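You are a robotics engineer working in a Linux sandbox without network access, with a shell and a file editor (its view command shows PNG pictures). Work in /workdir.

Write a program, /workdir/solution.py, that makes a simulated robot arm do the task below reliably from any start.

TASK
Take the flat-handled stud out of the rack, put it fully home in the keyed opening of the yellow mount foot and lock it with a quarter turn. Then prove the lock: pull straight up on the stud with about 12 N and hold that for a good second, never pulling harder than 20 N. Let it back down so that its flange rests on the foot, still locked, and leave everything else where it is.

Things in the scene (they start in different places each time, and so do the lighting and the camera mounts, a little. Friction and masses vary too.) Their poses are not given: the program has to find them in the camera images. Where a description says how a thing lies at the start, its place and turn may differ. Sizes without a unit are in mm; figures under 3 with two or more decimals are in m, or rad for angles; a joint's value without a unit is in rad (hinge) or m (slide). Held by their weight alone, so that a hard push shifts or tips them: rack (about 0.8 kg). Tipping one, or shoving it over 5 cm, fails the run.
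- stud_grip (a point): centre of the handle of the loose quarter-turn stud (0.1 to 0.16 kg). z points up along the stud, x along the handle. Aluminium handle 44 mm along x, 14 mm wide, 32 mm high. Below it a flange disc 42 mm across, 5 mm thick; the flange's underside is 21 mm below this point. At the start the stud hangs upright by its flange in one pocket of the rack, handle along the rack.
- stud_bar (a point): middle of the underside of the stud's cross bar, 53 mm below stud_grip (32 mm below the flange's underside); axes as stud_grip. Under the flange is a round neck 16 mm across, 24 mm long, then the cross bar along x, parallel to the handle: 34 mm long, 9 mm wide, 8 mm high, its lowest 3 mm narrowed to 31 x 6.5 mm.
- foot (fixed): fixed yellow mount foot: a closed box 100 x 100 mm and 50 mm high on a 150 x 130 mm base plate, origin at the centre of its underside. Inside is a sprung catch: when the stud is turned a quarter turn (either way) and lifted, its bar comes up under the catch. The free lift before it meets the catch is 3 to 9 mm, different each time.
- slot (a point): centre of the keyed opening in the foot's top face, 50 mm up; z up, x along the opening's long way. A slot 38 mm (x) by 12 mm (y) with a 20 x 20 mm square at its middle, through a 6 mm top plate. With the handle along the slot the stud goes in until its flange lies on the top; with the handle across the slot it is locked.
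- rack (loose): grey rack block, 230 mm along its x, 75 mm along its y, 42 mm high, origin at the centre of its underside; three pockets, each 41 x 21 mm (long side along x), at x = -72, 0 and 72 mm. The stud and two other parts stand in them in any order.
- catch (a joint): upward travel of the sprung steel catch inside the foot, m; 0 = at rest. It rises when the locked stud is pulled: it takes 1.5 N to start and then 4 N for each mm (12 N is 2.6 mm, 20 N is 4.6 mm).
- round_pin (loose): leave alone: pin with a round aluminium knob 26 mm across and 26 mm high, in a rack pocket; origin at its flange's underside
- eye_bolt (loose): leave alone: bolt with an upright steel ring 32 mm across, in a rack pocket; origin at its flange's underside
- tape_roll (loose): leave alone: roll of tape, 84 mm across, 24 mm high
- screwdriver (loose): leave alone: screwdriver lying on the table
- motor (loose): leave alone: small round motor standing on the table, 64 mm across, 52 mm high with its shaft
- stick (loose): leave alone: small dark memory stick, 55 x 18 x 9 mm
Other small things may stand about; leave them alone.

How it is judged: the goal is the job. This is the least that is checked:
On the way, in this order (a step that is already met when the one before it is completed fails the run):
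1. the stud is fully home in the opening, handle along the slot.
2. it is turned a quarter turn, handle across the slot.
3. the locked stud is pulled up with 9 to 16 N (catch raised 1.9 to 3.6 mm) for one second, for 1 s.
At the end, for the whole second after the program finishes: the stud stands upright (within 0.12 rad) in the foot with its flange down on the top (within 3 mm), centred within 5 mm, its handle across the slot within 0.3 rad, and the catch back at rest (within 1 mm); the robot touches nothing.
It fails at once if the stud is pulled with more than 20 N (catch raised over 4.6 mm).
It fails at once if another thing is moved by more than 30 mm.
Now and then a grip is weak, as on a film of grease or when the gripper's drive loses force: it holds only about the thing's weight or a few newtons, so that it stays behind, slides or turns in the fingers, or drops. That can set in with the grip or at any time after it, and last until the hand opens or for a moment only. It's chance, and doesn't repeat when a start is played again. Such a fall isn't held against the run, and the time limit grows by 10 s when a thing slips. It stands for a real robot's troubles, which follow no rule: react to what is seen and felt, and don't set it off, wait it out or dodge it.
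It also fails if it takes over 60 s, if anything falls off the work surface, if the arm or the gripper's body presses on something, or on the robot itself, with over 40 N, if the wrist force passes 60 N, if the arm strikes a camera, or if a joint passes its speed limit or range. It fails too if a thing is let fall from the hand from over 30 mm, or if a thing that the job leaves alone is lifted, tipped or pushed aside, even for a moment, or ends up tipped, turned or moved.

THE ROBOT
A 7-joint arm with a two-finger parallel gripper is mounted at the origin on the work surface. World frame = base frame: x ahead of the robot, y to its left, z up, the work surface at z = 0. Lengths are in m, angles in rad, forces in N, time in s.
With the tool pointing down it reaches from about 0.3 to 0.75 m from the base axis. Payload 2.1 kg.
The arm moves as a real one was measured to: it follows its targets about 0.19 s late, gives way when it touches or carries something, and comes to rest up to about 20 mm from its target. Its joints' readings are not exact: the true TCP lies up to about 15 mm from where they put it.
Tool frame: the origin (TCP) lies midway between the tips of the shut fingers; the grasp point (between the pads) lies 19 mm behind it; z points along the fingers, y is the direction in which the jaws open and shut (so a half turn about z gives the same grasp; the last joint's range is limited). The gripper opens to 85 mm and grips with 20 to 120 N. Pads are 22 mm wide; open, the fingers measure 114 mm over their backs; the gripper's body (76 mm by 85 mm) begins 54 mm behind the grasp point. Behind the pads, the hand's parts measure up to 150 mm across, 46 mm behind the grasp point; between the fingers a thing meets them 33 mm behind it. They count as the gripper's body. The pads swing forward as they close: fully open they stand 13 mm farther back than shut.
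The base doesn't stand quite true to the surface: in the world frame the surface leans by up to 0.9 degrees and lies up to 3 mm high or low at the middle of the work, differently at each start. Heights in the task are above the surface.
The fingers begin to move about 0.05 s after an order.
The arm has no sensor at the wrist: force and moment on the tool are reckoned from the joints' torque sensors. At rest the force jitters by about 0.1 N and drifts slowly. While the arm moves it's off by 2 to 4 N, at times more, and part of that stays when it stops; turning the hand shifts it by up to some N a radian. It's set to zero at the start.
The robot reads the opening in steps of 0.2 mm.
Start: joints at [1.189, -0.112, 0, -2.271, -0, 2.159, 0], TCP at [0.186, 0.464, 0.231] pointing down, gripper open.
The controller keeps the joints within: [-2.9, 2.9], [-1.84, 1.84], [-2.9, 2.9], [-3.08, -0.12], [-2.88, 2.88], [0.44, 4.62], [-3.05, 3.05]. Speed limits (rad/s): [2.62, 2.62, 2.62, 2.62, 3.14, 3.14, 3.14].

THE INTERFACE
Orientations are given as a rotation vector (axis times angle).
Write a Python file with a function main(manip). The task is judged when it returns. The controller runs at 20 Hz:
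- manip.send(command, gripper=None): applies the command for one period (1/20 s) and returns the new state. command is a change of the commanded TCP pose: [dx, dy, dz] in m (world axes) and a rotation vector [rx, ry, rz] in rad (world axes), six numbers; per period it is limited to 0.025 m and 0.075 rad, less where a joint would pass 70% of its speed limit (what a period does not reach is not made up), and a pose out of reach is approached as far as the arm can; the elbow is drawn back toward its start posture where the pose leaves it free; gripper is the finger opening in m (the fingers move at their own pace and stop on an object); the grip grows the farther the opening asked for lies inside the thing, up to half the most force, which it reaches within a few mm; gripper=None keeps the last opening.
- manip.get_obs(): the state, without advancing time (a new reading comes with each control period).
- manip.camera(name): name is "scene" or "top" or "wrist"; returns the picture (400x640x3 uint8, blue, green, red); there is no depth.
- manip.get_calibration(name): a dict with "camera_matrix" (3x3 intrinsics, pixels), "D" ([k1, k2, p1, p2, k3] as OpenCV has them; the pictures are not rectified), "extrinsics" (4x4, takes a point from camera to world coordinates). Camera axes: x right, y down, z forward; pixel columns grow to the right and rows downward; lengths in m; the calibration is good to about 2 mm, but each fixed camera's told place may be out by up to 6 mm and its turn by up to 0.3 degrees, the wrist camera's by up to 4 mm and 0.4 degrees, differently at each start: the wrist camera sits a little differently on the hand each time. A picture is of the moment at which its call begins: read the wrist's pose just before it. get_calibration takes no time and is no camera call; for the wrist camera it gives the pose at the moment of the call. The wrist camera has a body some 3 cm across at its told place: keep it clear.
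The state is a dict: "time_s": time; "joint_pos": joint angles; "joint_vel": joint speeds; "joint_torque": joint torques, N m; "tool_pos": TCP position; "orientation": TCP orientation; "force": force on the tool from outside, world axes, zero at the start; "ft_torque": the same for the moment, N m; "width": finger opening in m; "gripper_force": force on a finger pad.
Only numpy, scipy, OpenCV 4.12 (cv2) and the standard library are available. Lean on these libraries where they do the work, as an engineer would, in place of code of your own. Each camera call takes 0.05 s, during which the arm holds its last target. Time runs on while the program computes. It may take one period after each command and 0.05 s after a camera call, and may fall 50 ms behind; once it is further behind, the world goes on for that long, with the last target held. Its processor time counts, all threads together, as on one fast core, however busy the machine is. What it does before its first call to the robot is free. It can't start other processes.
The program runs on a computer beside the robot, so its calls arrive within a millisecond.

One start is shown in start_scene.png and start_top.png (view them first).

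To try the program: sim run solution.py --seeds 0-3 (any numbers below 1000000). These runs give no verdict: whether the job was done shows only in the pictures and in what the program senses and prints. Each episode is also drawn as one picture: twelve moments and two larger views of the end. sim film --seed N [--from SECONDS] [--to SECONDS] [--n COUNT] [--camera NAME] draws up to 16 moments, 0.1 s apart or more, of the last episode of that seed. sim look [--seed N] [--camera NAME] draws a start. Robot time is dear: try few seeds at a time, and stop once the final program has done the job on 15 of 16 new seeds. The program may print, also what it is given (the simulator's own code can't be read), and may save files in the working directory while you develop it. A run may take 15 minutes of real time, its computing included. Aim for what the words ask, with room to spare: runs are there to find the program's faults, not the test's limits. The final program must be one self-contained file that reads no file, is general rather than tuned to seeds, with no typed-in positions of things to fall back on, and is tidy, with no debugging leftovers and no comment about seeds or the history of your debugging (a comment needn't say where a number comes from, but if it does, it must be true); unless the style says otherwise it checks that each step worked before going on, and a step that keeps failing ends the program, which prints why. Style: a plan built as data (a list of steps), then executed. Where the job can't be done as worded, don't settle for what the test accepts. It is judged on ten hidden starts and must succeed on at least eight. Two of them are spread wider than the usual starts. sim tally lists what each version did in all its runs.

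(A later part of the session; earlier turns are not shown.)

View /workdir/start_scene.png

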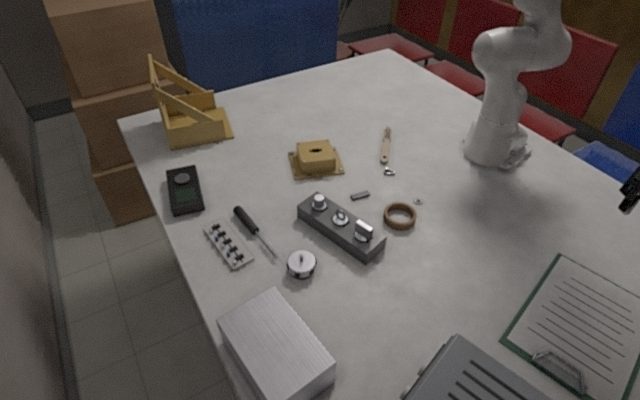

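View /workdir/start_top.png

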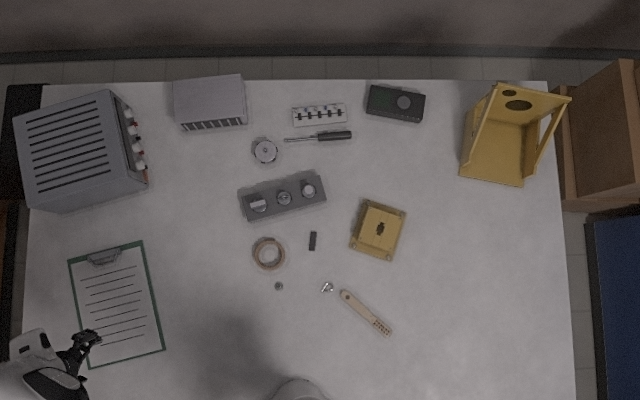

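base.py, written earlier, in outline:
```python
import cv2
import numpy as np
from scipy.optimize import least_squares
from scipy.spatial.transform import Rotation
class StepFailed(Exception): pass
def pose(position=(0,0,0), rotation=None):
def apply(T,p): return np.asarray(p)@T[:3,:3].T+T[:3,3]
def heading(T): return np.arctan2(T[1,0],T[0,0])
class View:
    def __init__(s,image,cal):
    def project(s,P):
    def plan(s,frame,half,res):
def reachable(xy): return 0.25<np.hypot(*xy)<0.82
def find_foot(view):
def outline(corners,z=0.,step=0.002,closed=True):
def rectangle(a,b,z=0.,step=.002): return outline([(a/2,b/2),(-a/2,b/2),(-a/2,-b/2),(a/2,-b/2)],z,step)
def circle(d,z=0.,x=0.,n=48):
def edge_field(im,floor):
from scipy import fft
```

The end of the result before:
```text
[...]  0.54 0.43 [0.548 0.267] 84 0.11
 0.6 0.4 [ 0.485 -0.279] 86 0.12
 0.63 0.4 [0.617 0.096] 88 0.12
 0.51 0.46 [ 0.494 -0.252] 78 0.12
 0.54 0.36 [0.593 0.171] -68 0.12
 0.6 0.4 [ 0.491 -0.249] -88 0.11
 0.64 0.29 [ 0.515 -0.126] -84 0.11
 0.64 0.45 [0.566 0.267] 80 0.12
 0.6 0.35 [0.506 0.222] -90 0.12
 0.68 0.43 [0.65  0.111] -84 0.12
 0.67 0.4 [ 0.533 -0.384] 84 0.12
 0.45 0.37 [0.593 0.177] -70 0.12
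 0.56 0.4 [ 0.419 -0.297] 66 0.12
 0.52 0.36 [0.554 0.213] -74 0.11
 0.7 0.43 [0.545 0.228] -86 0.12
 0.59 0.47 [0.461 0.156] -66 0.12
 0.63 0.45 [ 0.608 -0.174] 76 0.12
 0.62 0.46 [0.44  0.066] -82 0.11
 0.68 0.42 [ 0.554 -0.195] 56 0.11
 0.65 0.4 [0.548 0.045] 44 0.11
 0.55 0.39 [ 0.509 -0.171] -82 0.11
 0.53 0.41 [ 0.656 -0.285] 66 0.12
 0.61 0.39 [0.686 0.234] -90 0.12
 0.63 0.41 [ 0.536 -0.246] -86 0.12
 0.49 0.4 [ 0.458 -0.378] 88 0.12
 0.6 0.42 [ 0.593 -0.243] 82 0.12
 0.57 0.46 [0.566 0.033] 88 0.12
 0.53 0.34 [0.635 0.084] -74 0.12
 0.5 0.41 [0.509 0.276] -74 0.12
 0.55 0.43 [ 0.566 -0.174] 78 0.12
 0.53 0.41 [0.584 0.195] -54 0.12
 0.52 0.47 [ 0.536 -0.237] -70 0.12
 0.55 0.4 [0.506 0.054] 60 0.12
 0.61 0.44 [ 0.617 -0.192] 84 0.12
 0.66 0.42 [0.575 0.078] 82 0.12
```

```bash
cd /workdir; mkdir -p d; cat > p1_.py <<'E'
import pickle
def main(m):
    np.set_printoptions(precision=4,suppress=True,linewidth=160)
    log=[];shots=[]
    def tool(): o=m.get_obs(); return pose(o['tool_pos'],o['orientation'])
    def shot(n,tag):
        c=m.get_calibration(n); T=tool(); w=m.get_obs()['width']; im=m.camera(n); shots.append((tag,n,im,c,T,w)); return View(im,c)
    v=shot('top','top'); shot('scene','scene')
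    F=find_foot(v)[1]; R=find_racks(v)[0][1]
    cmd=[tool()]
    def step(T,g=None):
        o=m.send(np.r_[T[:3,3]-cmd[0][:3,3],Rotation.from_matrix(T[:3,:3]@cmd[0][:3,:3].T).as_rotvec()],g); cmd[0]=T; log.append((T,o))
    def go(T,dur,hold=14,g=None):
        A=cmd[0]; r=Rotation.from_matrix(T[:3,:3]@A[:3,:3].T).as_rotvec(); n=int(dur*20)
        for k in range(1,n+1):
            s=(1-np.cos(np.pi*k/n))/2
            X=pose(A[:3,3]+s*(T[:3,3]-A[:3,3]),s*r); X[:3,:3]=X[:3,:3]@A[:3,:3]; step(X,g)
        for k in range(hold): step(T)
    if heading(R)<0: R=R@pose(rotation=(0,0,np.pi))
    go(F@pose((0,0,.12))@DOWN,2.5,g=0.); shot('wrist','foot_hi')
    go(F@pose((0,0,.045))@DOWN,1); shot('wrist','foot_lo')
    go(F@pose((0,0,.045))@DOWN,.1,g=.014); shot('wrist','foot_lo2')
    for d in([.004,0,0],[-.004,0,0],[0,.004,0],[0,-.004,0],[0,0,-.004],[0,0,.004]):
        go(pose(d)@cmd[0],.8,8); shot('wrist','j')
    go(F@pose((0,0,.045),(0,0,np.pi/2))@DOWN,2,g=0.05); shot('wrist','foot_90')
    go(pose((0,0,.08))@cmd[0],.6,0,g=.085)
    go(R@pose((0.0,0,.16))@DOWN,2.5); shot('wrist','rack_hi')
    for x in(-.072,0,.072):
        go(R@pose((x,0,.06))@DOWN,1,g=.06); shot('wrist','rack_lo')
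    pickle.dump((F,R,log,shots),open('d/a_%.3f.pkl'%F[0,3],'wb'))
E
cat base.py p1_.py > p1.py; sim run p1.py --seeds 0-2; ls d
python3 - <<'E'
import pickle,glob,cv2,numpy as np
rows=[]
for f in sorted(glob.glob('/workdir/d/a_*')):
    F,R,log,shots=pickle.load(open(f,'rb'))
    rows.append([s[2] for s in shots if s[1]=='wrist' and s[0]!='j'])
cv2.imwrite('/workdir/m.png',np.hstack([np.vstack(r[:4]) for r in rows]))
cv2.imwrite('/workdir/m2.png',np.hstack([np.vstack(r[4:]) for r in rows]))
E
```

View /workdir/m.png

View /workdir/m2.png

```text
seed 0: ran (26.71 s, 0.11 s of it while the program computed)
  peaks (forces smoothed over 0.04 s; joint_speed as a share of its limit): {'wrist_N': 1.35, 'joint_speed': 0.38}
seed 1: ran (26.71 s, 0.11 s of it while the program computed)
  peaks (forces smoothed over 0.04 s; joint_speed as a share of its limit): {'wrist_N': 1.4, 'joint_speed': 0.37}
seed 2: ran (26.72 s, 0.12 s of it while the program computed)
  peaks (forces smoothed over 0.04 s; joint_speed as a share of its limit): {'wrist_N': 1.35, 'joint_speed': 0.39}
seed 0 drawn, picture: /workdir/pics/film_4_0.png
seed 1 drawn, picture: /workdir/pics/film_4_1.png
seed 2 drawn, picture: /workdir/pics/film_4_2.png
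3 run
a_0.472.pkl
a_0.508.pkl
a_0.537.pkl
```

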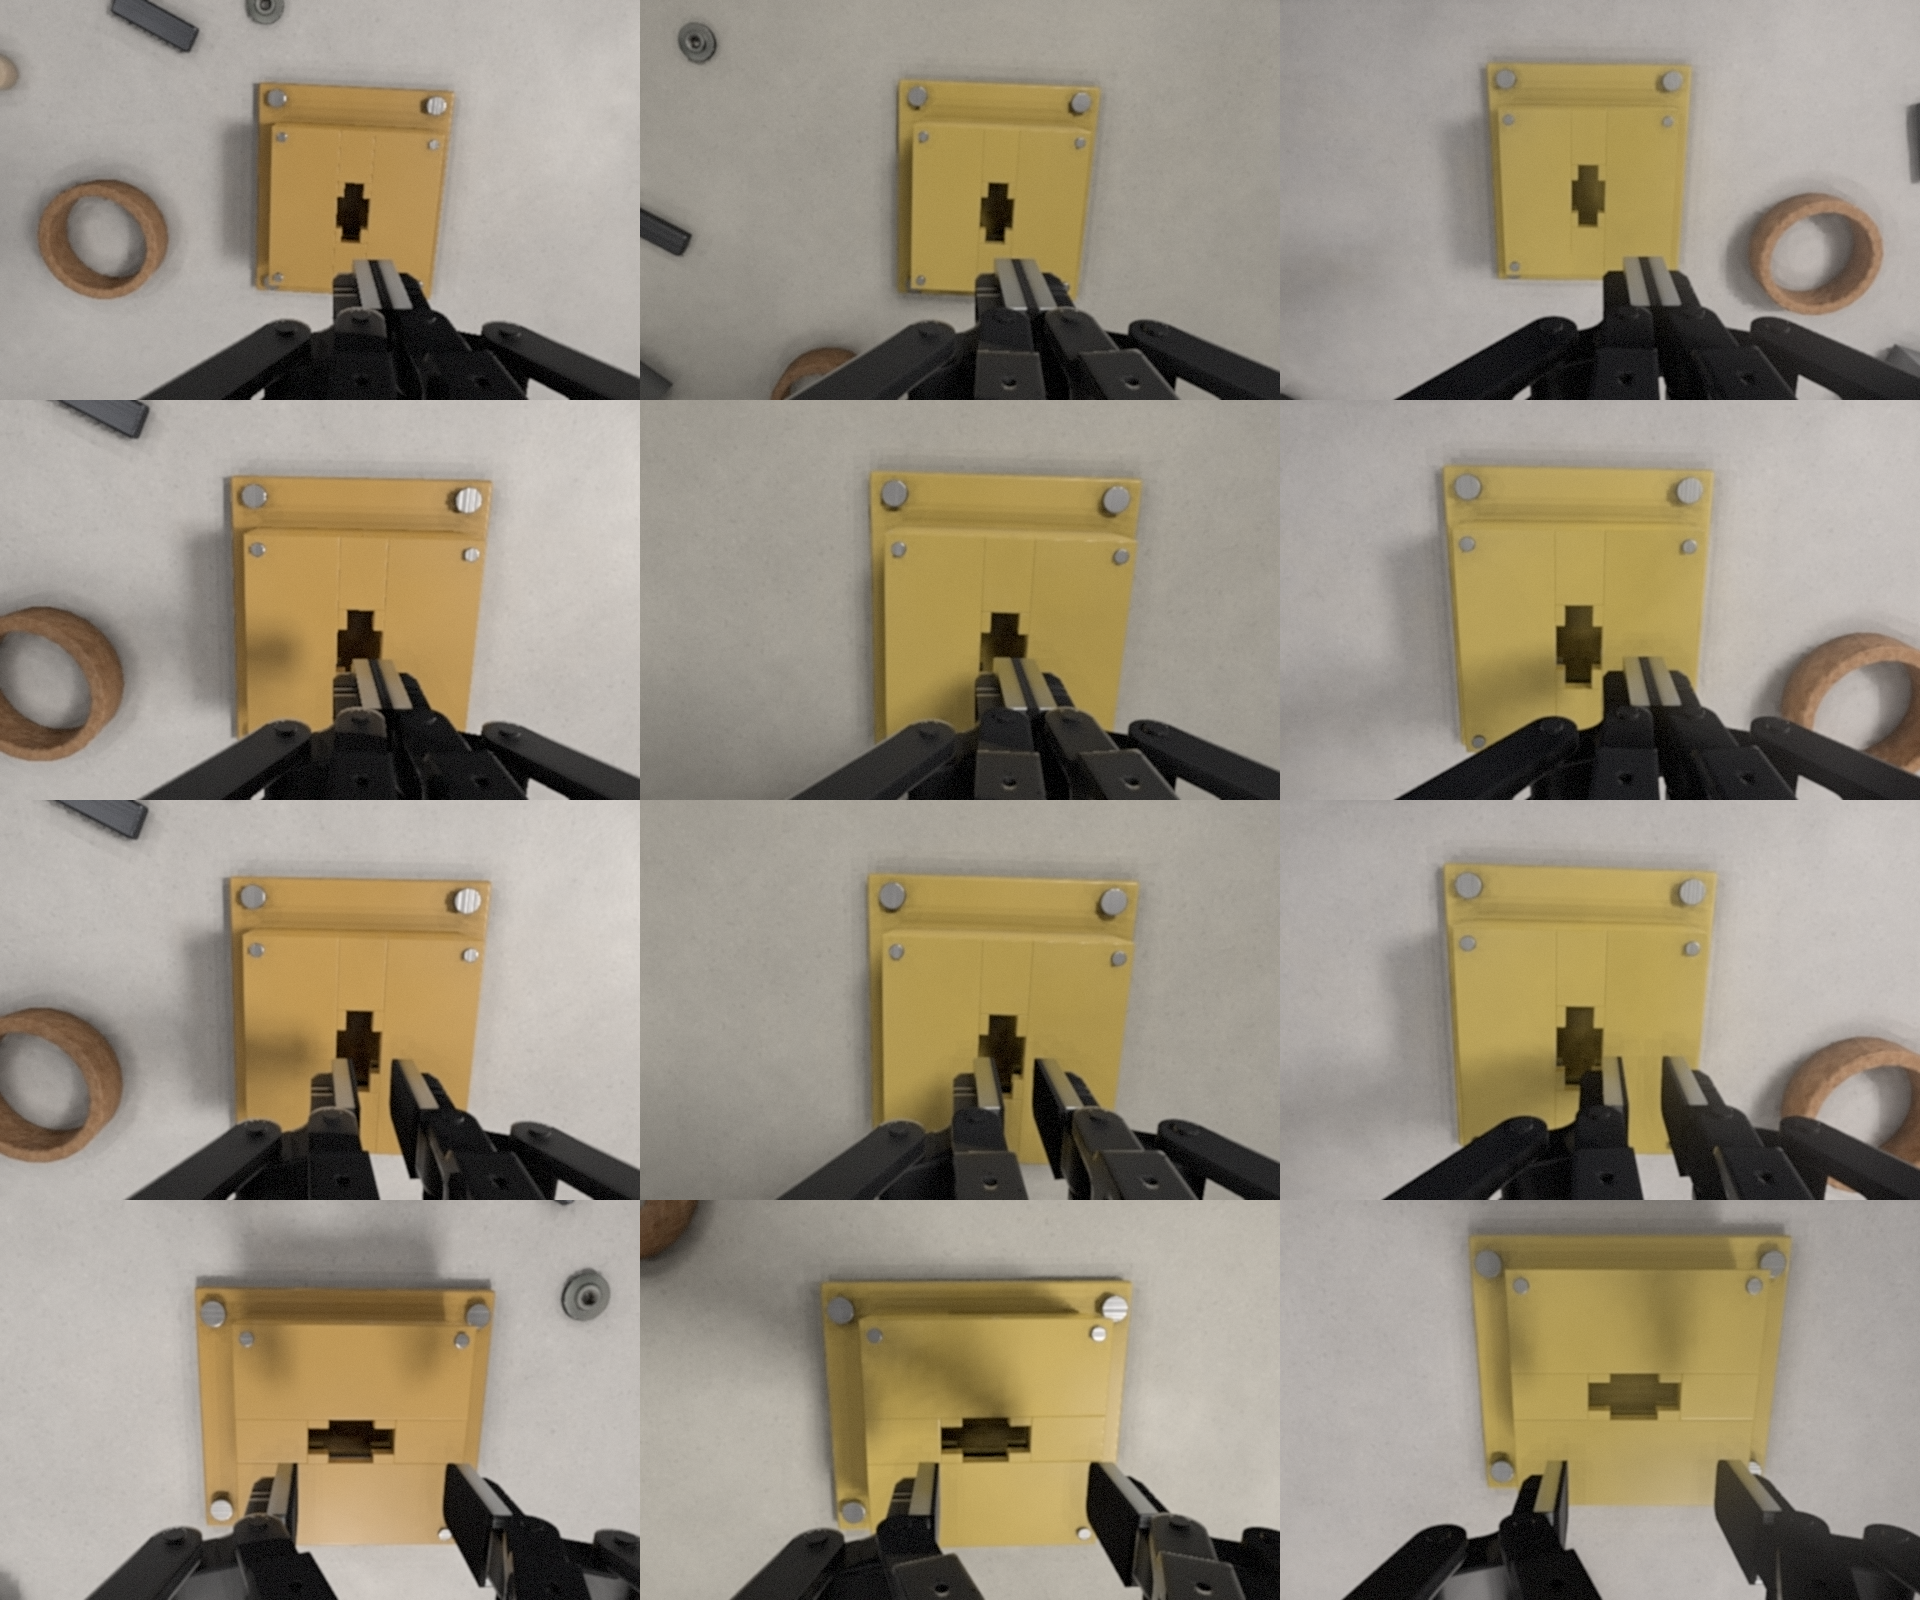

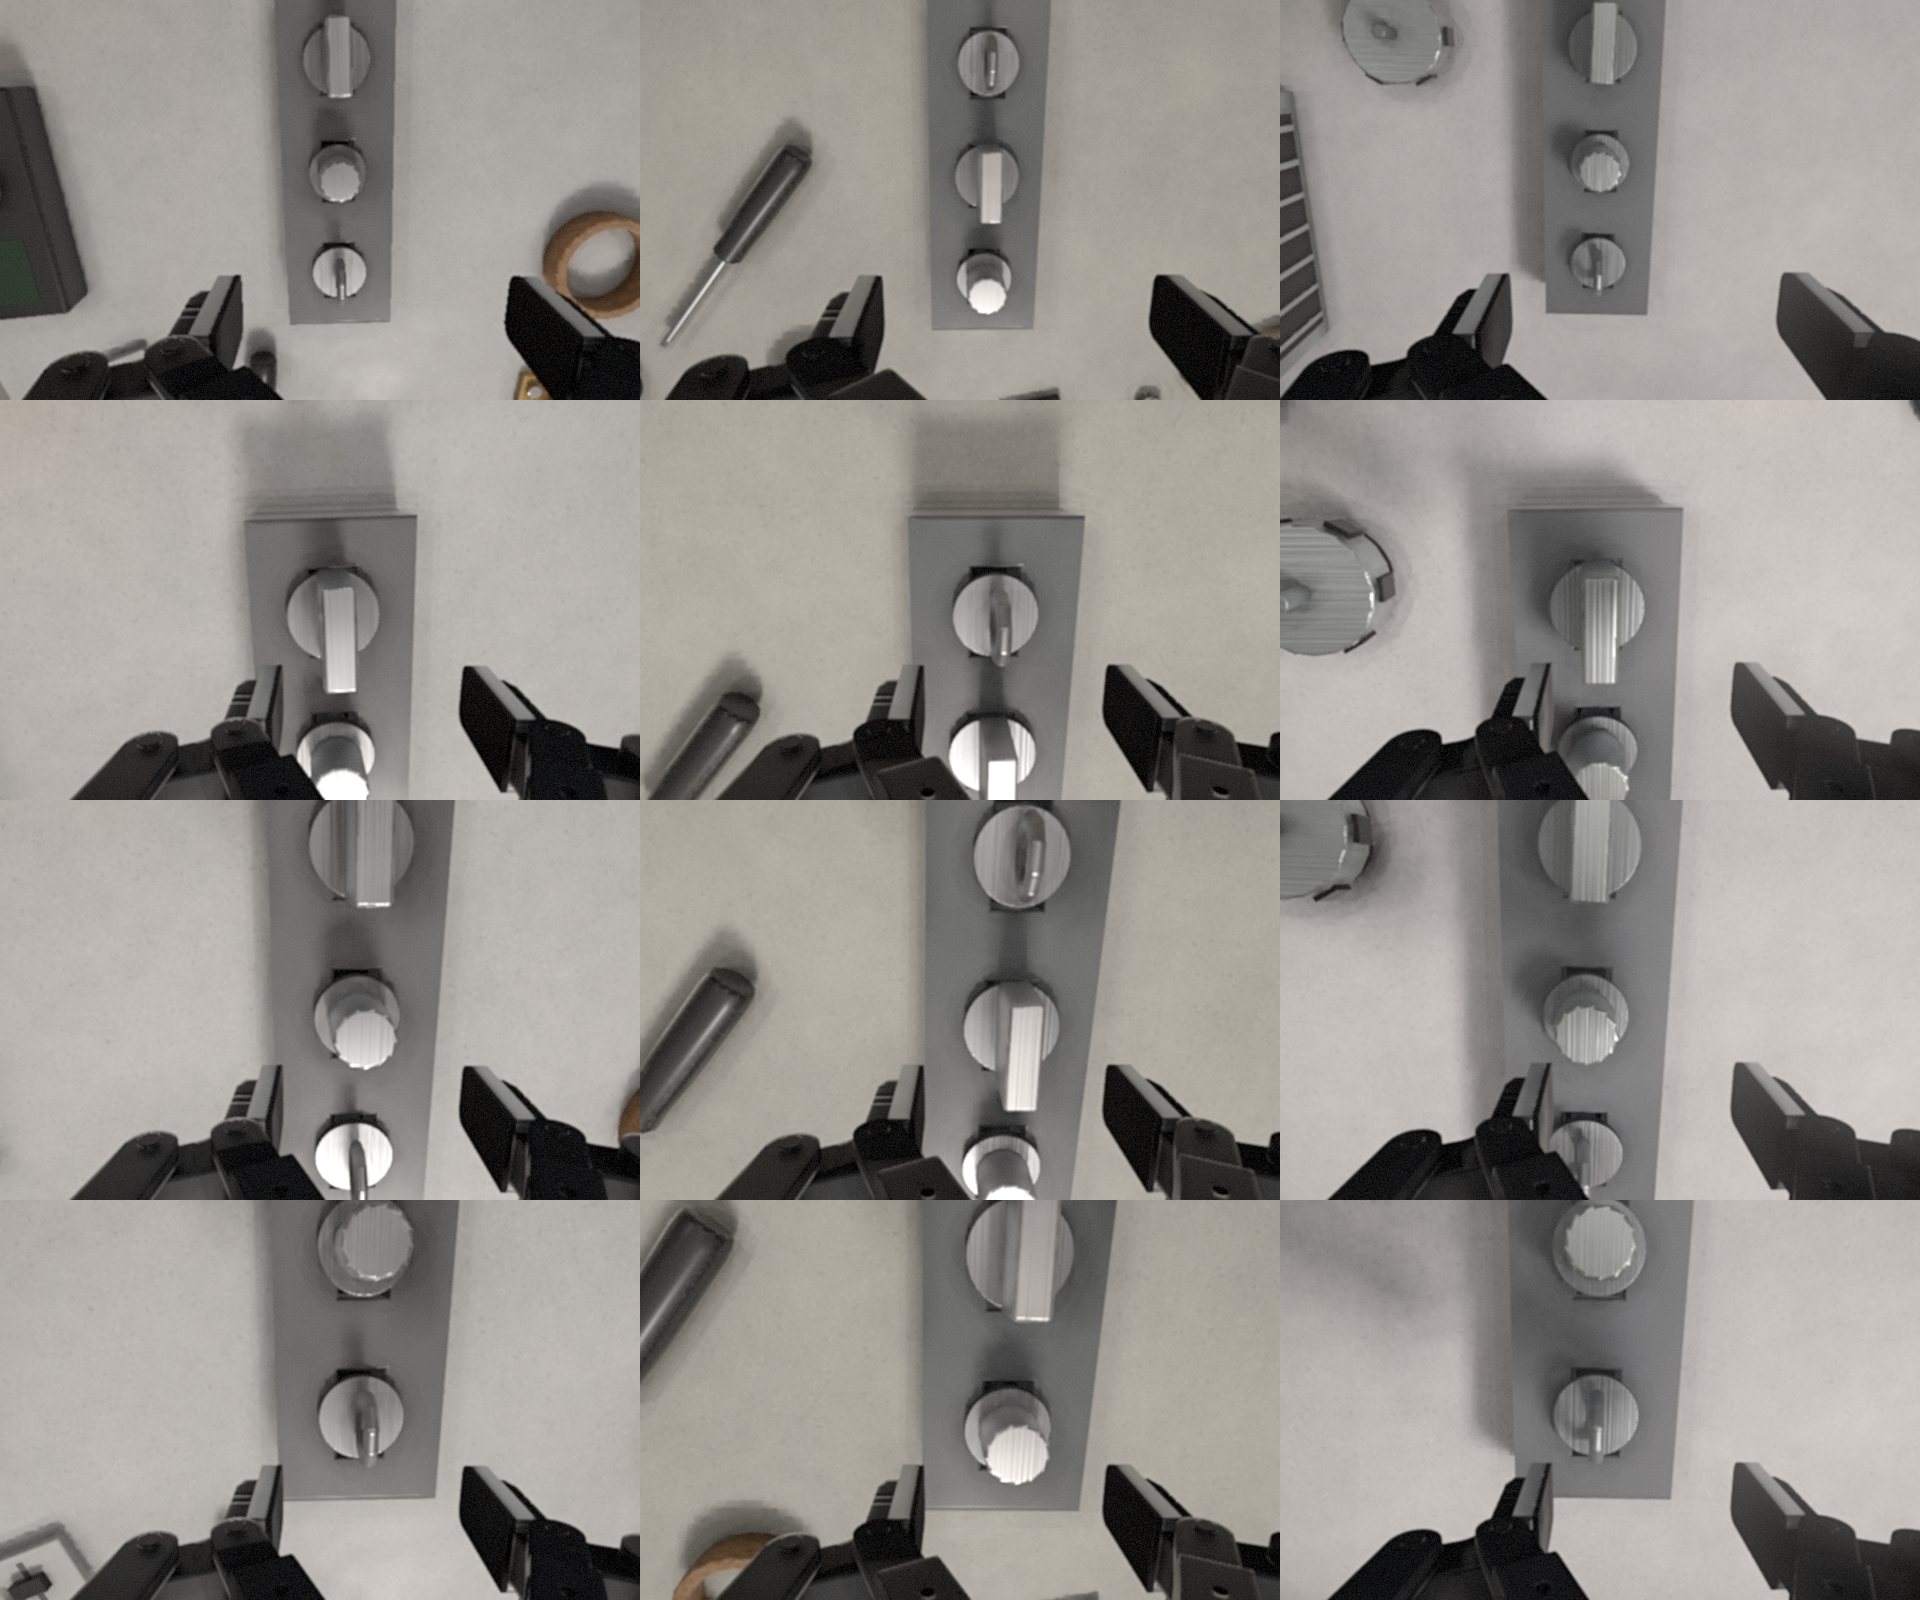

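```bash
cd /workdir; python3 -c "import matplotlib; print(matplotlib.__version__)"; cat > t2.py <<'E'
from base import *
import pickle,glob
np.set_printoptions(precision=1,suppress=True,linewidth=200,floatmode='fixed')
crops=[]
for j,f in enumerate(sorted(glob.glob('d/a_*'))):
    F,R,log,shots=pickle.load(open(f,'rb'))
    row=[]
    for s in shots[2:]:
        if s[0] in('foot_hi','foot_lo2','rack_hi'):
            M=inv(s[4])@s[3]['extrinsics']; print(M[:3,3]*1e3,Rotation.from_matrix(M[:3,:3]).as_euler('xyz',True),s[3]['camera_matrix'][[0,0,1],[0,2,2]],s[3]['D'][0],s[5])
            v=View(s[2],s[3]); im=cv2.resize(np.clip(s[2]*1.5,0,255).astype(np.uint8),None,fx=4,fy=4,interpolation=cv2.INTER_CUBIC)
            for sy in(-1,1):
                dz=-.013 if s[0]=='rack_hi' else 0
                P=v.project(apply(s[4],[[x,sy*s[5]/2,z+dz] for x,z in((-.011,0),(.011,0),(.011,-.0375),(-.011,-.0375))]))
                cv2.polylines(im,[(P*4+1.5).round().astype(np.int32)],True,(0,0,255))
            row.append(im[960:1500,1250:1850] if s[0]!='rack_hi' else im[1060:1600,1950:2550])
    crops.append(np.vstack(row))
    if j==0:
      for T,o in log[::4]:
        print(round(o['time_s'],2),T[:3,3]*1e3,(o['tool_pos']-T[:3,3])*1e3,Rotation.from_matrix(pose(rotation=o['orientation'])[:3,:3]@T[:3,:3].T).as_rotvec()*1e3,o['force'],o['ft_torque'],round(o['width']*1e3,1))
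cv2.imwrite('m.png',np.hstack(crops))
E
python3 t2.py
```

View /workdir/m.png

```text
[ -66.9   20.4 -143.2] [-15.1  -0.0 -90.0] [444.4 315.1 199.9] -0.0003305271385774989 0.0
[ -66.9   20.4 -143.2] [-15.1  -0.0 -90.0] [444.4 315.1 199.9] -0.0003305271385774989 0.013888
[ -66.9   20.4 -143.2] [-15.1  -0.0 -90.0] [444.4 315.1 199.9] -0.0003305271385774989 0.084896
0.27 [186.5 463.4 228.7] [-0.3  0.4  0.1] [0.0 0.0 1.6] [ 0.1 -0.1 -0.0] [-0.0 -0.0 -0.0] 85.3
0.47 [193.2 454.0 227.4] [-6.9  9.8  1.4] [-0.0  0.2 38.6] [-0.1  0.2  0.0] [-0.0  0.0  0.0] 59.1
0.67 [208.5 432.5 224.2] [-15.2  25.6   1.9] [-5.1  3.9 96.4] [ 0.3  1.6 -0.2] [0.0 0.1 0.1] 28.2
0.87 [231.3 400.4 219.5] [-20.1  37.4   0.0] [-17.6  14.8 137.6] [-1.4 -0.5 -0.2] [ 0.1 -0.0 -0.1] 0.2
1.07 [260.3 359.7 213.6] [-23.7  45.6   1.4] [-19.4  22.8 168.8] [-0.8 -1.3  2.0] [ 0.0 -0.2 -0.1] 0.0
1.27 [293.7 312.8 206.7] [-25.8  49.6   3.6] [-18.0  23.7 191.7] [-0.1  1.3 -0.0] [ 0.0 -0.0  0.1] 0.0
1.47 [329.2 262.9 199.4] [-27.2  50.0   4.8] [-15.1  23.6 204.3] [ 0.5 -1.7 -1.2] [ 0.2  0.0 -0.1] 0.0
1.67 [364.8 212.9 192.1] [-27.8  47.7   5.4] [-10.7  22.7 205.4] [-2.8 -2.2 -0.4] [ 0.2 -0.2 -0.2] 0.0
1.87 [398.1 166.1 185.2] [-28.1  42.9   6.7] [ -3.7  19.6 195.0] [-0.2 -2.0 -1.8] [ 0.2 -0.1 -0.0] 0.0
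2.07 [427.1 125.3 179.3] [-29.3  36.0   8.8] [  7.0  12.2 173.7] [-0.6 -2.8 -0.9] [ 0.2 -0.1 -0.1] 0.0
2.27 [450.0  93.2 174.6] [-29.4  26.7   6.4] [  7.9   7.1 144.5] [-2.8 -0.9  0.5] [-0.0 -0.1 -0.2] 0.0
2.47 [465.2  71.8 171.4] [-23.4  15.8   4.8] [ -2.2   4.6 109.2] [-1.6 -1.8 -1.9] [ 0.2 -0.2 -0.1] 0.0
2.67 [472.0  62.4 170.1] [-14.9   4.7   2.4] [-8.4  6.1 66.0] [-2.3 -2.1 -0.2] [ 0.1 -0.2 -0.1] 0.0
2.87 [472.2  62.0 170.0] [-7.7 -4.4 -0.1] [-10.4   9.0  31.2] [-1.3 -1.6  0.2] [ 0.0 -0.2 -0.1] 0.0
3.07 [472.2  62.0 170.0] [-6.4 -4.5 -0.6] [-11.0   9.7  24.9] [-1.3 -1.6 -0.6] [ 0.1 -0.2 -0.0] 0.0
3.27 [472.2  62.0 170.0] [-6.5 -3.2 -0.3] [-11.2   9.0  24.5] [-1.0 -2.1 -0.2] [ 0.2 -0.1  0.0] 0.0
3.52 [472.2  62.0 169.5] [-6.4 -3.4  0.5] [-11.5   8.4  22.2] [-0.3 -2.2 -0.1] [ 0.2 -0.1  0.1] 0.0
3.72 [472.2  62.0 159.0] [-6.2 -3.5 10.5] [-11.5   8.3  20.4] [-0.8 -2.6  0.3] [ 0.1 -0.1  0.0] 0.0
3.92 [472.2  62.0 138.4] [-3.3 -2.9 24.2] [-11.6   5.1  16.2] [-1.2 -1.7  2.8] [-0.0 -0.0 -0.0] 0.0
4.12 [472.2  62.0 115.5] [-1.3 -2.3 27.0] [-13.1   3.9   9.9] [-0.4 -2.4  2.6] [-0.0 -0.0  0.0] 0.0
4.32 [472.2  62.0  99.1] [-1.5 -2.0 18.6] [-15.8   6.8   3.6] [-0.2 -1.4  1.2] [ 0.0 -0.0  0.0] 0.0
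4.52 [472.2  62.0  95.0] [-1.6 -2.0  4.9] [-18.7  10.9  -0.7] [0.2 0.3 2.2] [-0.1  0.0  0.0] 0.0
4.72 [472.2  62.0  95.0] [-1.7 -2.2 -0.6] [-19.8  13.5  -1.6] [ 0.5 -0.4  2.6] [-0.1  0.1  0.0] 0.0
4.92 [472.2  62.0  95.0] [-1.6 -2.3 -0.6] [-19.1  13.2  -2.1] [ 0.7 -0.4  2.8] [-0.1  0.0  0.1] 0.0
5.12 [472.2  62.0  95.0] [-1.6 -2.2 -0.7] [-18.4  13.3  -2.3] [ 0.6 -0.5  2.7] [-0.1  0.1  0.0] 0.0
5.37 [472.2  62.0  95.0] [-1.6 -2.1 -0.7] [-17.7  13.4  -2.4] [ 0.5 -0.4  2.8] [-0.1  0.1  0.0] 13.0
5.57 [472.2  62.0  95.0] [-1.6 -2.0 -0.7] [-17.2  13.5  -2.4] [ 0.5 -0.4  2.9] [-0.1  0.1  0.0] 13.9
5.77 [472.2  62.0  95.0] [-1.7 -1.9 -0.8] [-16.7  13.6  -2.5] [ 0.4 -0.6  3.1] [-0.1  0.0  0.1] 13.9
5.97 [472.2  62.0  95.0] [-1.7 -1.8 -0.8] [-16.2  13.7  -2.6] [ 0.3 -0.5  3.2] [-0.1  0.1  0.0] 13.9
6.22 [472.6  62.0  95.0] [-2.0 -1.8 -0.8] [-15.7  13.7  -2.7] [ 0.4 -0.5  3.1] [-0.1  0.1  0.0] 13.9
6.42 [473.9  62.0  95.0] [-3.2 -1.7 -0.8] [-15.3  13.5  -2.8] [ 0.6 -0.5  3.0] [-0.1  0.1  0.0] 13.9
6.62 [475.4  62.0  95.0] [-4.5 -1.8 -0.8] [-14.8  13.0  -3.2] [ 0.0 -0.6  2.9] [-0.1  0.0  0.0] 13.9
6.82 [476.2  62.0  95.0] [-5.2 -1.9 -0.7] [-14.4  12.4  -3.6] [ 0.4 -0.4  2.9] [-0.1  0.0  0.0] 13.9
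7.02 [476.2  62.0  95.0] [-5.2 -1.9 -0.7] [-14.0  12.2  -3.9] [ 0.3 -0.5  3.0] [-0.1  0.0  0.0] 13.9
7.22 [476.2  62.0  95.0] [-5.2 -1.9 -0.7] [-13.7  12.2  -3.9] [ 0.2 -0.4  2.9] [-0.1  0.0  0.0] 13.9
7.47 [475.9  62.0  95.0] [-4.8 -1.8 -0.8] [-13.3  12.3  -4.0] [-0.0 -0.3  3.0] [-0.1  0.0  0.0] 13.9
7.67 [474.6  62.0  95.0] [-3.6 -1.7 -0.8] [-13.1  12.3  -3.9] [-0.0 -0.3  2.8] [-0.1  0.0  0.0] 13.9
7.87 [473.1  62.0  95.0] [-2.1 -1.5 -0.8] [-12.8  12.4  -3.6] [-0.2 -0.3  2.6] [-0.1  0.0  0.0] 13.9
8.07 [472.3  62.0  95.0] [-1.3 -1.3 -0.8] [-12.6  12.4  -3.3] [-0.0 -0.3  2.8] [-0.1  0.0  0.0] 13.9
8.27 [472.2  62.0  95.0] [-1.3 -1.2 -0.8] [-12.4  12.5  -3.1] [-0.2 -0.4  2.7] [-0.1  0.0  0.0] 13.9
8.47 [472.2  62.0  95.0] [-1.3 -1.2 -0.8] [-12.2  12.5  -3.1] [ 0.1 -0.5  2.7] [-0.1  0.0  0.0] 13.9
8.72 [472.2  62.3  95.0] [-1.3 -1.5 -0.8] [-12.0  12.5  -3.2] [-0.0 -0.7  2.6] [-0.1  0.0  0.0] 13.9
8.92 [472.2  63.6  95.0] [-1.3 -2.4 -0.8] [-11.8  12.6  -2.5] [ 0.3 -1.0  2.5] [-0.1  0.0  0.1] 13.9
9.12 [472.2  65.1  95.0] [-1.5 -2.7 -0.8] [-11.6  12.6  -0.1] [ 0.2 -0.6  2.6] [-0.1  0.0  0.0] 13.9
9.32 [472.2  65.9  95.0] [-1.7 -2.1 -0.8] [-11.4  12.6   2.8] [-0.3 -1.6  1.6] [-0.0 -0.0  0.0] 13.9
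9.52 [472.2  66.0  95.0] [-1.8 -1.4 -0.8] [-11.2  12.7   4.3] [-0.5 -1.8  2.1] [ 0.0 -0.0  0.0] 13.9
9.72 [472.2  66.0  95.0] [-1.8 -1.5 -0.8] [-11.1  12.7   4.2] [-0.4 -1.8  2.3] [ 0.0 -0.0  0.0] 13.9
9.97 [472.2  65.6  95.0] [-1.8 -1.2 -0.8] [-11.0  12.7   4.0] [-0.7 -1.9  2.0] [ 0.0 -0.1  0.0] 13.9
10.17 [472.2  64.4  95.0] [-1.7 -0.2 -0.8] [-10.9  12.7   3.3] [-0.6 -1.7  1.7] [ 0.0 -0.0  0.0] 13.9
10.37 [472.2  62.9  95.0] [-1.6  0.1 -0.8] [-10.9  12.7   0.8] [-0.7 -1.8  1.3] [ 0.1 -0.1  0.0] 13.9
10.57 [472.2  62.0  95.0] [-1.4 -0.4 -0.8] [-10.8  12.7  -2.1] [-1.0 -2.0  0.9] [ 0.1 -0.1  0.0] 13.9
10.77 [472.2  62.0  95.0] [-1.3 -1.0 -0.8] [-10.8  12.8  -3.6] [-0.5 -1.8  0.9] [ 0.1 -0.0 -0.0] 13.9
10.97 [472.2  62.0  95.0] [-1.3 -1.0 -0.8] [-10.7  12.8  -3.5] [-0.6 -1.7  0.8] [ 0.1 -0.1  0.0] 13.9
11.22 [472.2  62.0  94.7] [-1.3 -0.9 -0.5] [-10.6  12.8  -3.4] [-0.5 -1.7  0.9] [ 0.1 -0.1  0.0] 13.9
11.42 [472.2  62.0  93.4] [-1.3 -0.9  0.8] [-10.5  12.8  -3.4] [-0.3 -1.8  0.9] [ 0.1 -0.1  0.0] 13.9
11.62 [472.2  62.0  91.9] [-1.3 -0.9  2.3] [-10.5  12.8  -3.4] [-0.4 -1.9  0.9] [ 0.1 -0.1  0.0] 13.9
11.82 [472.2  62.0  91.0] [-1.2 -0.9  3.0] [-10.3  12.3  -3.4] [-0.2 -2.1  1.3] [ 0.1 -0.0  0.0] 13.9
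12.02 [472.2  62.0  91.0] [-1.1 -0.9  2.4] [-10.3  12.3  -3.4] [-0.0 -2.2  1.3] [ 0.0 -0.0  0.1] 13.9
12.22 [472.2  62.0  91.0] [-1.1 -0.9  2.1] [-10.3  12.6  -3.4] [ 0.1 -2.2  1.3] [ 0.1 -0.0  0.1] 13.9
12.47 [472.2  62.0  91.3] [-1.1 -0.8  1.8] [-10.2  12.6  -3.4] [ 0.1 -2.3  1.2] [ 0.1 -0.0  0.1] 13.9
12.67 [472.2  62.0  92.6] [-1.1 -0.8  0.5] [-10.2  12.6  -3.4] [-0.0 -2.3  1.1] [ 0.1 -0.0  0.1] 13.9
12.87 [472.2  62.0  94.1] [-1.1 -0.8 -1.0] [-10.1  12.6  -3.4] [ 0.0 -2.2  1.4] [ 0.1 -0.0  0.1] 13.9
13.07 [472.2  62.0  95.0] [-1.1 -0.8 -1.8] [-10.1  12.6  -3.5] [ 0.1 -2.3  1.1] [ 0.1 -0.0  0.1] 13.9
13.27 [472.2  62.0  95.0] [-1.1 -0.8 -1.9] [-10.1  12.6  -3.5] [ 0.1 -2.3  1.2] [ 0.1 -0.0  0.1] 13.9
13.47 [472.2  62.0  95.0] [-1.2 -0.8 -1.9] [-10.0  12.6  -3.5] [-0.1 -2.3  1.2] [ 0.0 -0.0  0.1] 13.9
13.72 [472.2  62.0  95.0] [-1.2 -0.8 -1.9] [-10.1  12.5 -25.1] [ 0.1 -2.5  1.3] [ 0.1 -0.0  0.1] 27.3
13.92 [472.2  62.0  95.0] [-1.2 -0.2 -1.9] [-10.4  12.2 -92.5] [ 0.8 -2.5  0.4] [ 0.1 -0.0  0.1] 50.0
14.12 [472.2  62.0  95.0] [-1.2 -0.3 -1.9] [ -10.6   11.9 -154.9] [-0.4 -1.6 -0.6] [ 0.2 -0.1 -0.0] 50.0
14.32 [472.2  62.0  95.0] [-1.2 -0.8 -1.9] [ -10.5   11.8 -203.6] [-0.2  0.2 -0.0] [ 0.1 -0.1 -0.0] 50.0
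14.52 [472.2  62.0  95.0] [-1.1 -1.2 -1.9] [ -10.3   11.7 -233.4] [-0.1 -1.2 -0.5] [ 0.1 -0.1 -0.0] 50.0
14.72 [472.2  62.0  95.0] [-1.1 -1.5 -1.9] [  -9.9   11.8 -241.4] [ 0.8 -1.4 -1.5] [0.2 0.0 0.0] 50.0
14.92 [472.2  62.0  95.0] [-1.0 -1.7 -1.9] [  -9.4   12.0 -226.8] [-1.1 -1.3 -0.5] [ 0.1 -0.1 -0.1] 50.0
15.12 [472.2  62.0  95.0] [-1.0 -1.8 -1.9] [  -8.8   12.2 -191.1] [-2.4  0.1 -0.4] [ 0.0 -0.1 -0.1] 50.0
15.32 [472.2  62.0  95.0] [-1.0 -1.8 -1.9] [  -8.2   12.5 -137.8] [-0.7  0.3  0.1] [-0.0 -0.0 -0.0] 50.0
15.52 [472.2  62.0  95.0] [-1.0 -1.7 -1.9] [ -7.6  12.8 -72.1] [-0.0  0.8  2.0] [-0.1 -0.1  0.1] 50.0
15.72 [472.2  62.0  95.0] [-1.1 -1.5 -1.9] [ -7.3  13.0 -21.1] [-0.3  0.1  1.2] [-0.1 -0.1 -0.0] 50.0
15.92 [472.2  62.0  95.0] [-1.1 -1.5 -1.9] [ -7.2  13.0 -11.4] [-0.8  1.1  1.4] [-0.1 -0.1  0.0] 50.0
16.12 [472.2  62.0  95.0] [-1.1 -1.5 -1.9] [-7.2 13.0 -9.9] [-0.7  0.8  1.7] [-0.1 -0.1  0.1] 50.0
16.37 [472.2  62.0  96.4] [-1.1 -1.5 -3.3] [-7.2 13.0 -9.6] [-0.6  0.8  1.5] [-0.1 -0.1  0.0] 50.0
16.57 [472.2  62.0 124.6] [ -0.7  -1.5 -30.9] [-7.1 11.7 -9.5] [-0.9  1.1  0.9] [-0.1 -0.1  0.1] 76.8
16.77 [472.2  62.0 163.3] [  3.1  -1.3 -51.3] [-7.1  4.8 -9.6] [-1.0 -2.1 -1.8] [ 0.1  0.0 -0.2] 84.9
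16.97 [472.4  61.7 175.0] [  5.9  -1.0 -22.5] [ -7.7  -1.6 -10.2] [ 0.9 -2.0 -0.1] [ 0.1  0.1 -0.1] 84.9
17.17 [475.7  54.2 175.7] [ 2.2  6.2 -2.0] [ -6.4 -14.7 -11.0] [-1.0 -0.9 -1.2] [ 0.1  0.2 -0.1] 84.9
17.37 [483.3  37.3 177.1] [-4.9 18.0 -2.8] [ -5.9 -14.8 -10.9] [-0.9  0.7 -1.2] [ 0.1  0.1 -0.0] 84.9
17.57 [494.6  12.0 179.3] [-12.5  24.9  -4.2] [ -4.3 -16.2 -13.7] [-0.4 -0.0 -1.9] [ 0.1  0.2 -0.0] 84.9
17.77 [509.0 -20.2 182.0] [-17.0  30.1  -3.9] [ -3.3 -18.3 -16.7] [-1.0  0.2 -0.7] [-0.0  0.0 -0.0] 84.9
17.97 [525.5 -57.1 185.1] [-19.8  34.0  -3.6] [ -4.9 -18.7 -18.2] [ 0.3 -0.2  0.3] [-0.0  0.0  0.0] 84.9
18.17 [543.1 -96.5 188.5] [-21.9  35.7  -3.5] [ -7.9 -17.8 -18.9] [1.4 0.5 1.1] [-0.1  0.0  0.1] 84.9
18.37 [ 560.7 -135.9  191.9] [-22.9  35.8  -3.4] [ -8.7 -16.5 -19.6] [-1.5  1.4  0.9] [-0.1 -0.1  0.1] 84.9
18.57 [ 577.3 -172.9  195.0] [-22.7  33.8  -3.2] [ -9.4 -14.6 -19.7] [-0.3  1.0 -1.3] [-0.0  0.1  0.1] 84.9
18.77 [ 591.6 -205.0  197.7] [-21.1  29.7  -3.2] [-10.0 -12.3 -19.1] [-0.2  0.9 -1.0] [-0.1  0.0  0.1] 84.9
18.97 [ 603.0 -230.3  199.9] [-18.1  23.6  -3.3] [-10.5  -9.7 -17.9] [-0.5  1.7 -0.6] [-0.1  0.0  0.1] 84.9
19.17 [ 610.5 -247.2  201.3] [-14.2  15.1  -3.4] [-11.9  -7.0 -16.6] [-1.0  1.1 -1.1] [-0.1  0.1  0.1] 84.9
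19.37 [ 613.9 -254.7  202.0] [-9.4  4.9 -3.5] [-14.2  -4.4 -15.0] [ 0.7 -0.4 -0.5] [-0.1  0.0  0.0] 84.9
19.57 [ 614.0 -255.0  202.0] [-4.5 -1.8 -3.9] [-14.0  -3.7 -13.7] [-0.1  0.2 -1.2] [-0.0  0.1  0.0] 84.9
19.77 [ 614.0 -255.0  202.0] [-2.3 -1.1 -4.1] [-10.6  -4.7 -11.9] [ 0.1 -0.3 -0.8] [-0.0  0.1 -0.0] 84.9
19.97 [ 614.0 -255.0  202.0] [-1.6 -0.0 -3.9] [ -7.3  -6.3 -10.8] [ 0.1 -0.0 -1.5] [-0.0  0.1  0.0] 84.9
20.22 [ 613.9 -255.4  201.4] [-1.2  0.7 -3.3] [ -3.6  -7.8 -10.9] [-0.5 -0.4 -1.6] [ 0.0  0.1 -0.0] 84.9
20.42 [ 610.7 -265.0  187.4] [1.5 9.8 9.8] [ -1.2  -7.4 -12.3] [-0.3 -0.3 -1.3] [ 0.1  0.1 -0.1] 60.5
20.62 [ 604.6 -283.9  159.8] [ 1.8 20.5 26.7] [  4.7   7.5 -13.7] [ 0.7  0.7 -0.9] [0.0 0.1 0.0] 60.0
20.82 [ 597.8 -304.8  129.3] [ 1.6 20.4 31.6] [  5.1  18.2 -13.4] [ 0.0 -1.0  0.3] [-0.0 -0.0 -0.1] 60.0
21.02 [ 593.0 -319.7  107.4] [-0.6 12.2 20.3] [  2.7  23.3 -13.0] [ 1.4  1.6 -0.1] [-0.2  0.0  0.2] 60.0
21.22 [ 591.8 -323.5  102.0] [-5.2  1.5  1.3] [  3.5  27.2 -13.4] [-0.7 -0.6 -0.3] [-0.1 -0.1 -0.0] 60.0
21.42 [ 591.8 -323.5  102.0] [-6.3 -0.6 -4.9] [  6.8  27.3 -13.8] [ 0.2  0.1 -0.5] [-0.1  0.0  0.0] 60.0
21.62 [ 591.8 -323.5  102.0] [-4.7  1.6 -5.0] [  8.9  24.8 -10.8] [ 0.1 -0.6 -0.4] [-0.0  0.0 -0.0] 60.0
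21.82 [ 591.8 -323.5  102.0] [-4.3  2.2 -5.1] [ 11.3  23.5 -10.5] [ 0.1 -0.7 -0.2] [-0.0 -0.0 -0.1] 60.0
22.07 [ 593.0 -319.7  102.0] [-5.5 -1.5 -5.2] [ 13.9  22.0 -11.4] [ 0.4 -1.7 -0.3] [-0.0  0.0 -0.1] 60.0
22.27 [ 597.8 -304.8  102.0] [ -8.2 -12.4  -5.3] [17.3 20.1 -6.0] [ 0.3 -1.2  0.6] [-0.1 -0.0 -0.1] 60.0
22.47 [ 604.6 -283.9  102.0] [ -8.0 -20.3  -5.5] [25.7 15.4  8.4] [-0.9 -4.1 -0.9] [ 0.0  0.0 -0.3] 60.0
22.67 [ 610.7 -265.0  102.0] [ -4.1 -19.1  -5.7] [28.6 13.8 12.1] [-0.8 -2.9 -1.2] [ 0.0  0.1 -0.2] 60.0
22.87 [ 613.9 -255.4  102.0] [ 1.0 -9.0 -6.7] [27.8 14.6 14.1] [ 0.5 -1.1 -0.0] [ 0.0 -0.0 -0.1] 60.0
23.07 [ 614.0 -255.0  102.0] [ 3.8 -0.4 -7.2] [27.0 15.5 15.1] [-0.2 -0.7  1.2] [-0.1 -0.1 -0.1] 60.0
23.27 [ 614.0 -255.0  102.0] [ 3.7 -0.2 -6.9] [26.6 15.5 15.0] [-0.4 -1.2  1.4] [-0.1 -0.1 -0.1] 60.0
23.47 [ 614.0 -255.0  102.0] [ 3.6 -0.2 -6.8] [26.1 15.7 15.0] [-0.6 -1.2  1.4] [-0.1 -0.2 -0.1] 60.0
23.72 [ 614.1 -254.6  102.0] [ 3.4 -0.8 -6.8] [25.6 16.0 15.0] [-0.8 -1.2  1.7] [-0.1 -0.2 -0.1] 60.0
23.92 [ 617.3 -245.0  102.0] [  0.3 -10.1  -6.9] [25.4 16.1 14.0] [-0.9 -1.4  2.1] [-0.1 -0.2 -0.1] 60.0
24.12 [ 623.4 -226.1  102.0] [ -3.1 -21.0  -7.0] [27.5 15.5 11.9] [-0.2 -1.4  1.5] [-0.2 -0.1 -0.1] 60.0
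24.32 [ 630.2 -205.2  102.0] [ -3.1 -21.8  -7.0] [28.0 15.8 12.1] [ 0.3 -2.5  0.2] [-0.0 -0.0 -0.1] 60.0
24.52 [ 635.0 -190.3  102.0] [ -0.5 -13.6  -6.8] [27.1 16.5 13.7] [ 0.0 -1.3 -0.5] [ 0.0 -0.0 -0.1] 60.0
24.72 [ 636.2 -186.5  102.0] [ 2.8 -2.4 -6.7] [26.1 17.1 14.9] [ 0.5 -2.7  0.3] [ 0.1 -0.0 -0.2] 60.0
24.92 [ 636.2 -186.5  102.0] [ 3.7  0.4 -6.7] [25.8 17.2 15.0] [-0.2 -3.3  0.6] [-0.0 -0.1 -0.2] 60.0
25.12 [ 636.2 -186.5  102.0] [ 3.7  0.4 -6.7] [25.7 17.2 15.0] [ 0.0 -2.9  0.6] [-0.0 -0.1 -0.2] 60.0
25.32 [ 636.2 -186.5  102.0] [ 3.7  0.4 -6.7] [25.7 17.2 15.0] [-0.1 -2.8  0.1] [ 0.0 -0.0 -0.2] 60.0
[ -67.0   20.4 -143.2] [-15.1  -0.0 -90.0] [444.4 315.1 199.9] -0.0003305271385774989 0.0
[ -67.0   20.4 -143.2] [-15.1  -0.0 -90.0] [444.4 315.1 199.9] -0.0003305271385774989 0.013888
[ -67.0   20.4 -143.2] [-15.1  -0.0 -90.0] [444.4 315.1 199.9] -0.0003305271385774989 0.084896
[ -67.0   20.4 -143.2] [-15.1  -0.0 -90.0] [444.4 315.1 199.9] -0.0003305271385774989 0.0
[ -67.0   20.4 -143.2] [-15.1  -0.0 -90.0] [444.4 315.1 199.9] -0.0003305271385774989 0.013888
[ -67.0   20.4 -143.2] [-15.1  -0.0 -90.0] [444.4 315.1 199.9] -0.0003305271385774989 0.084896
Traceback (most recent call last):
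  File "<string>", line 1, in <module>
    import matplotlib; print(matplotlib.__version__)
    ^^^^^^^^^^^^^^^^^
ModuleNotFoundError: No module named 'matplotlib'
```

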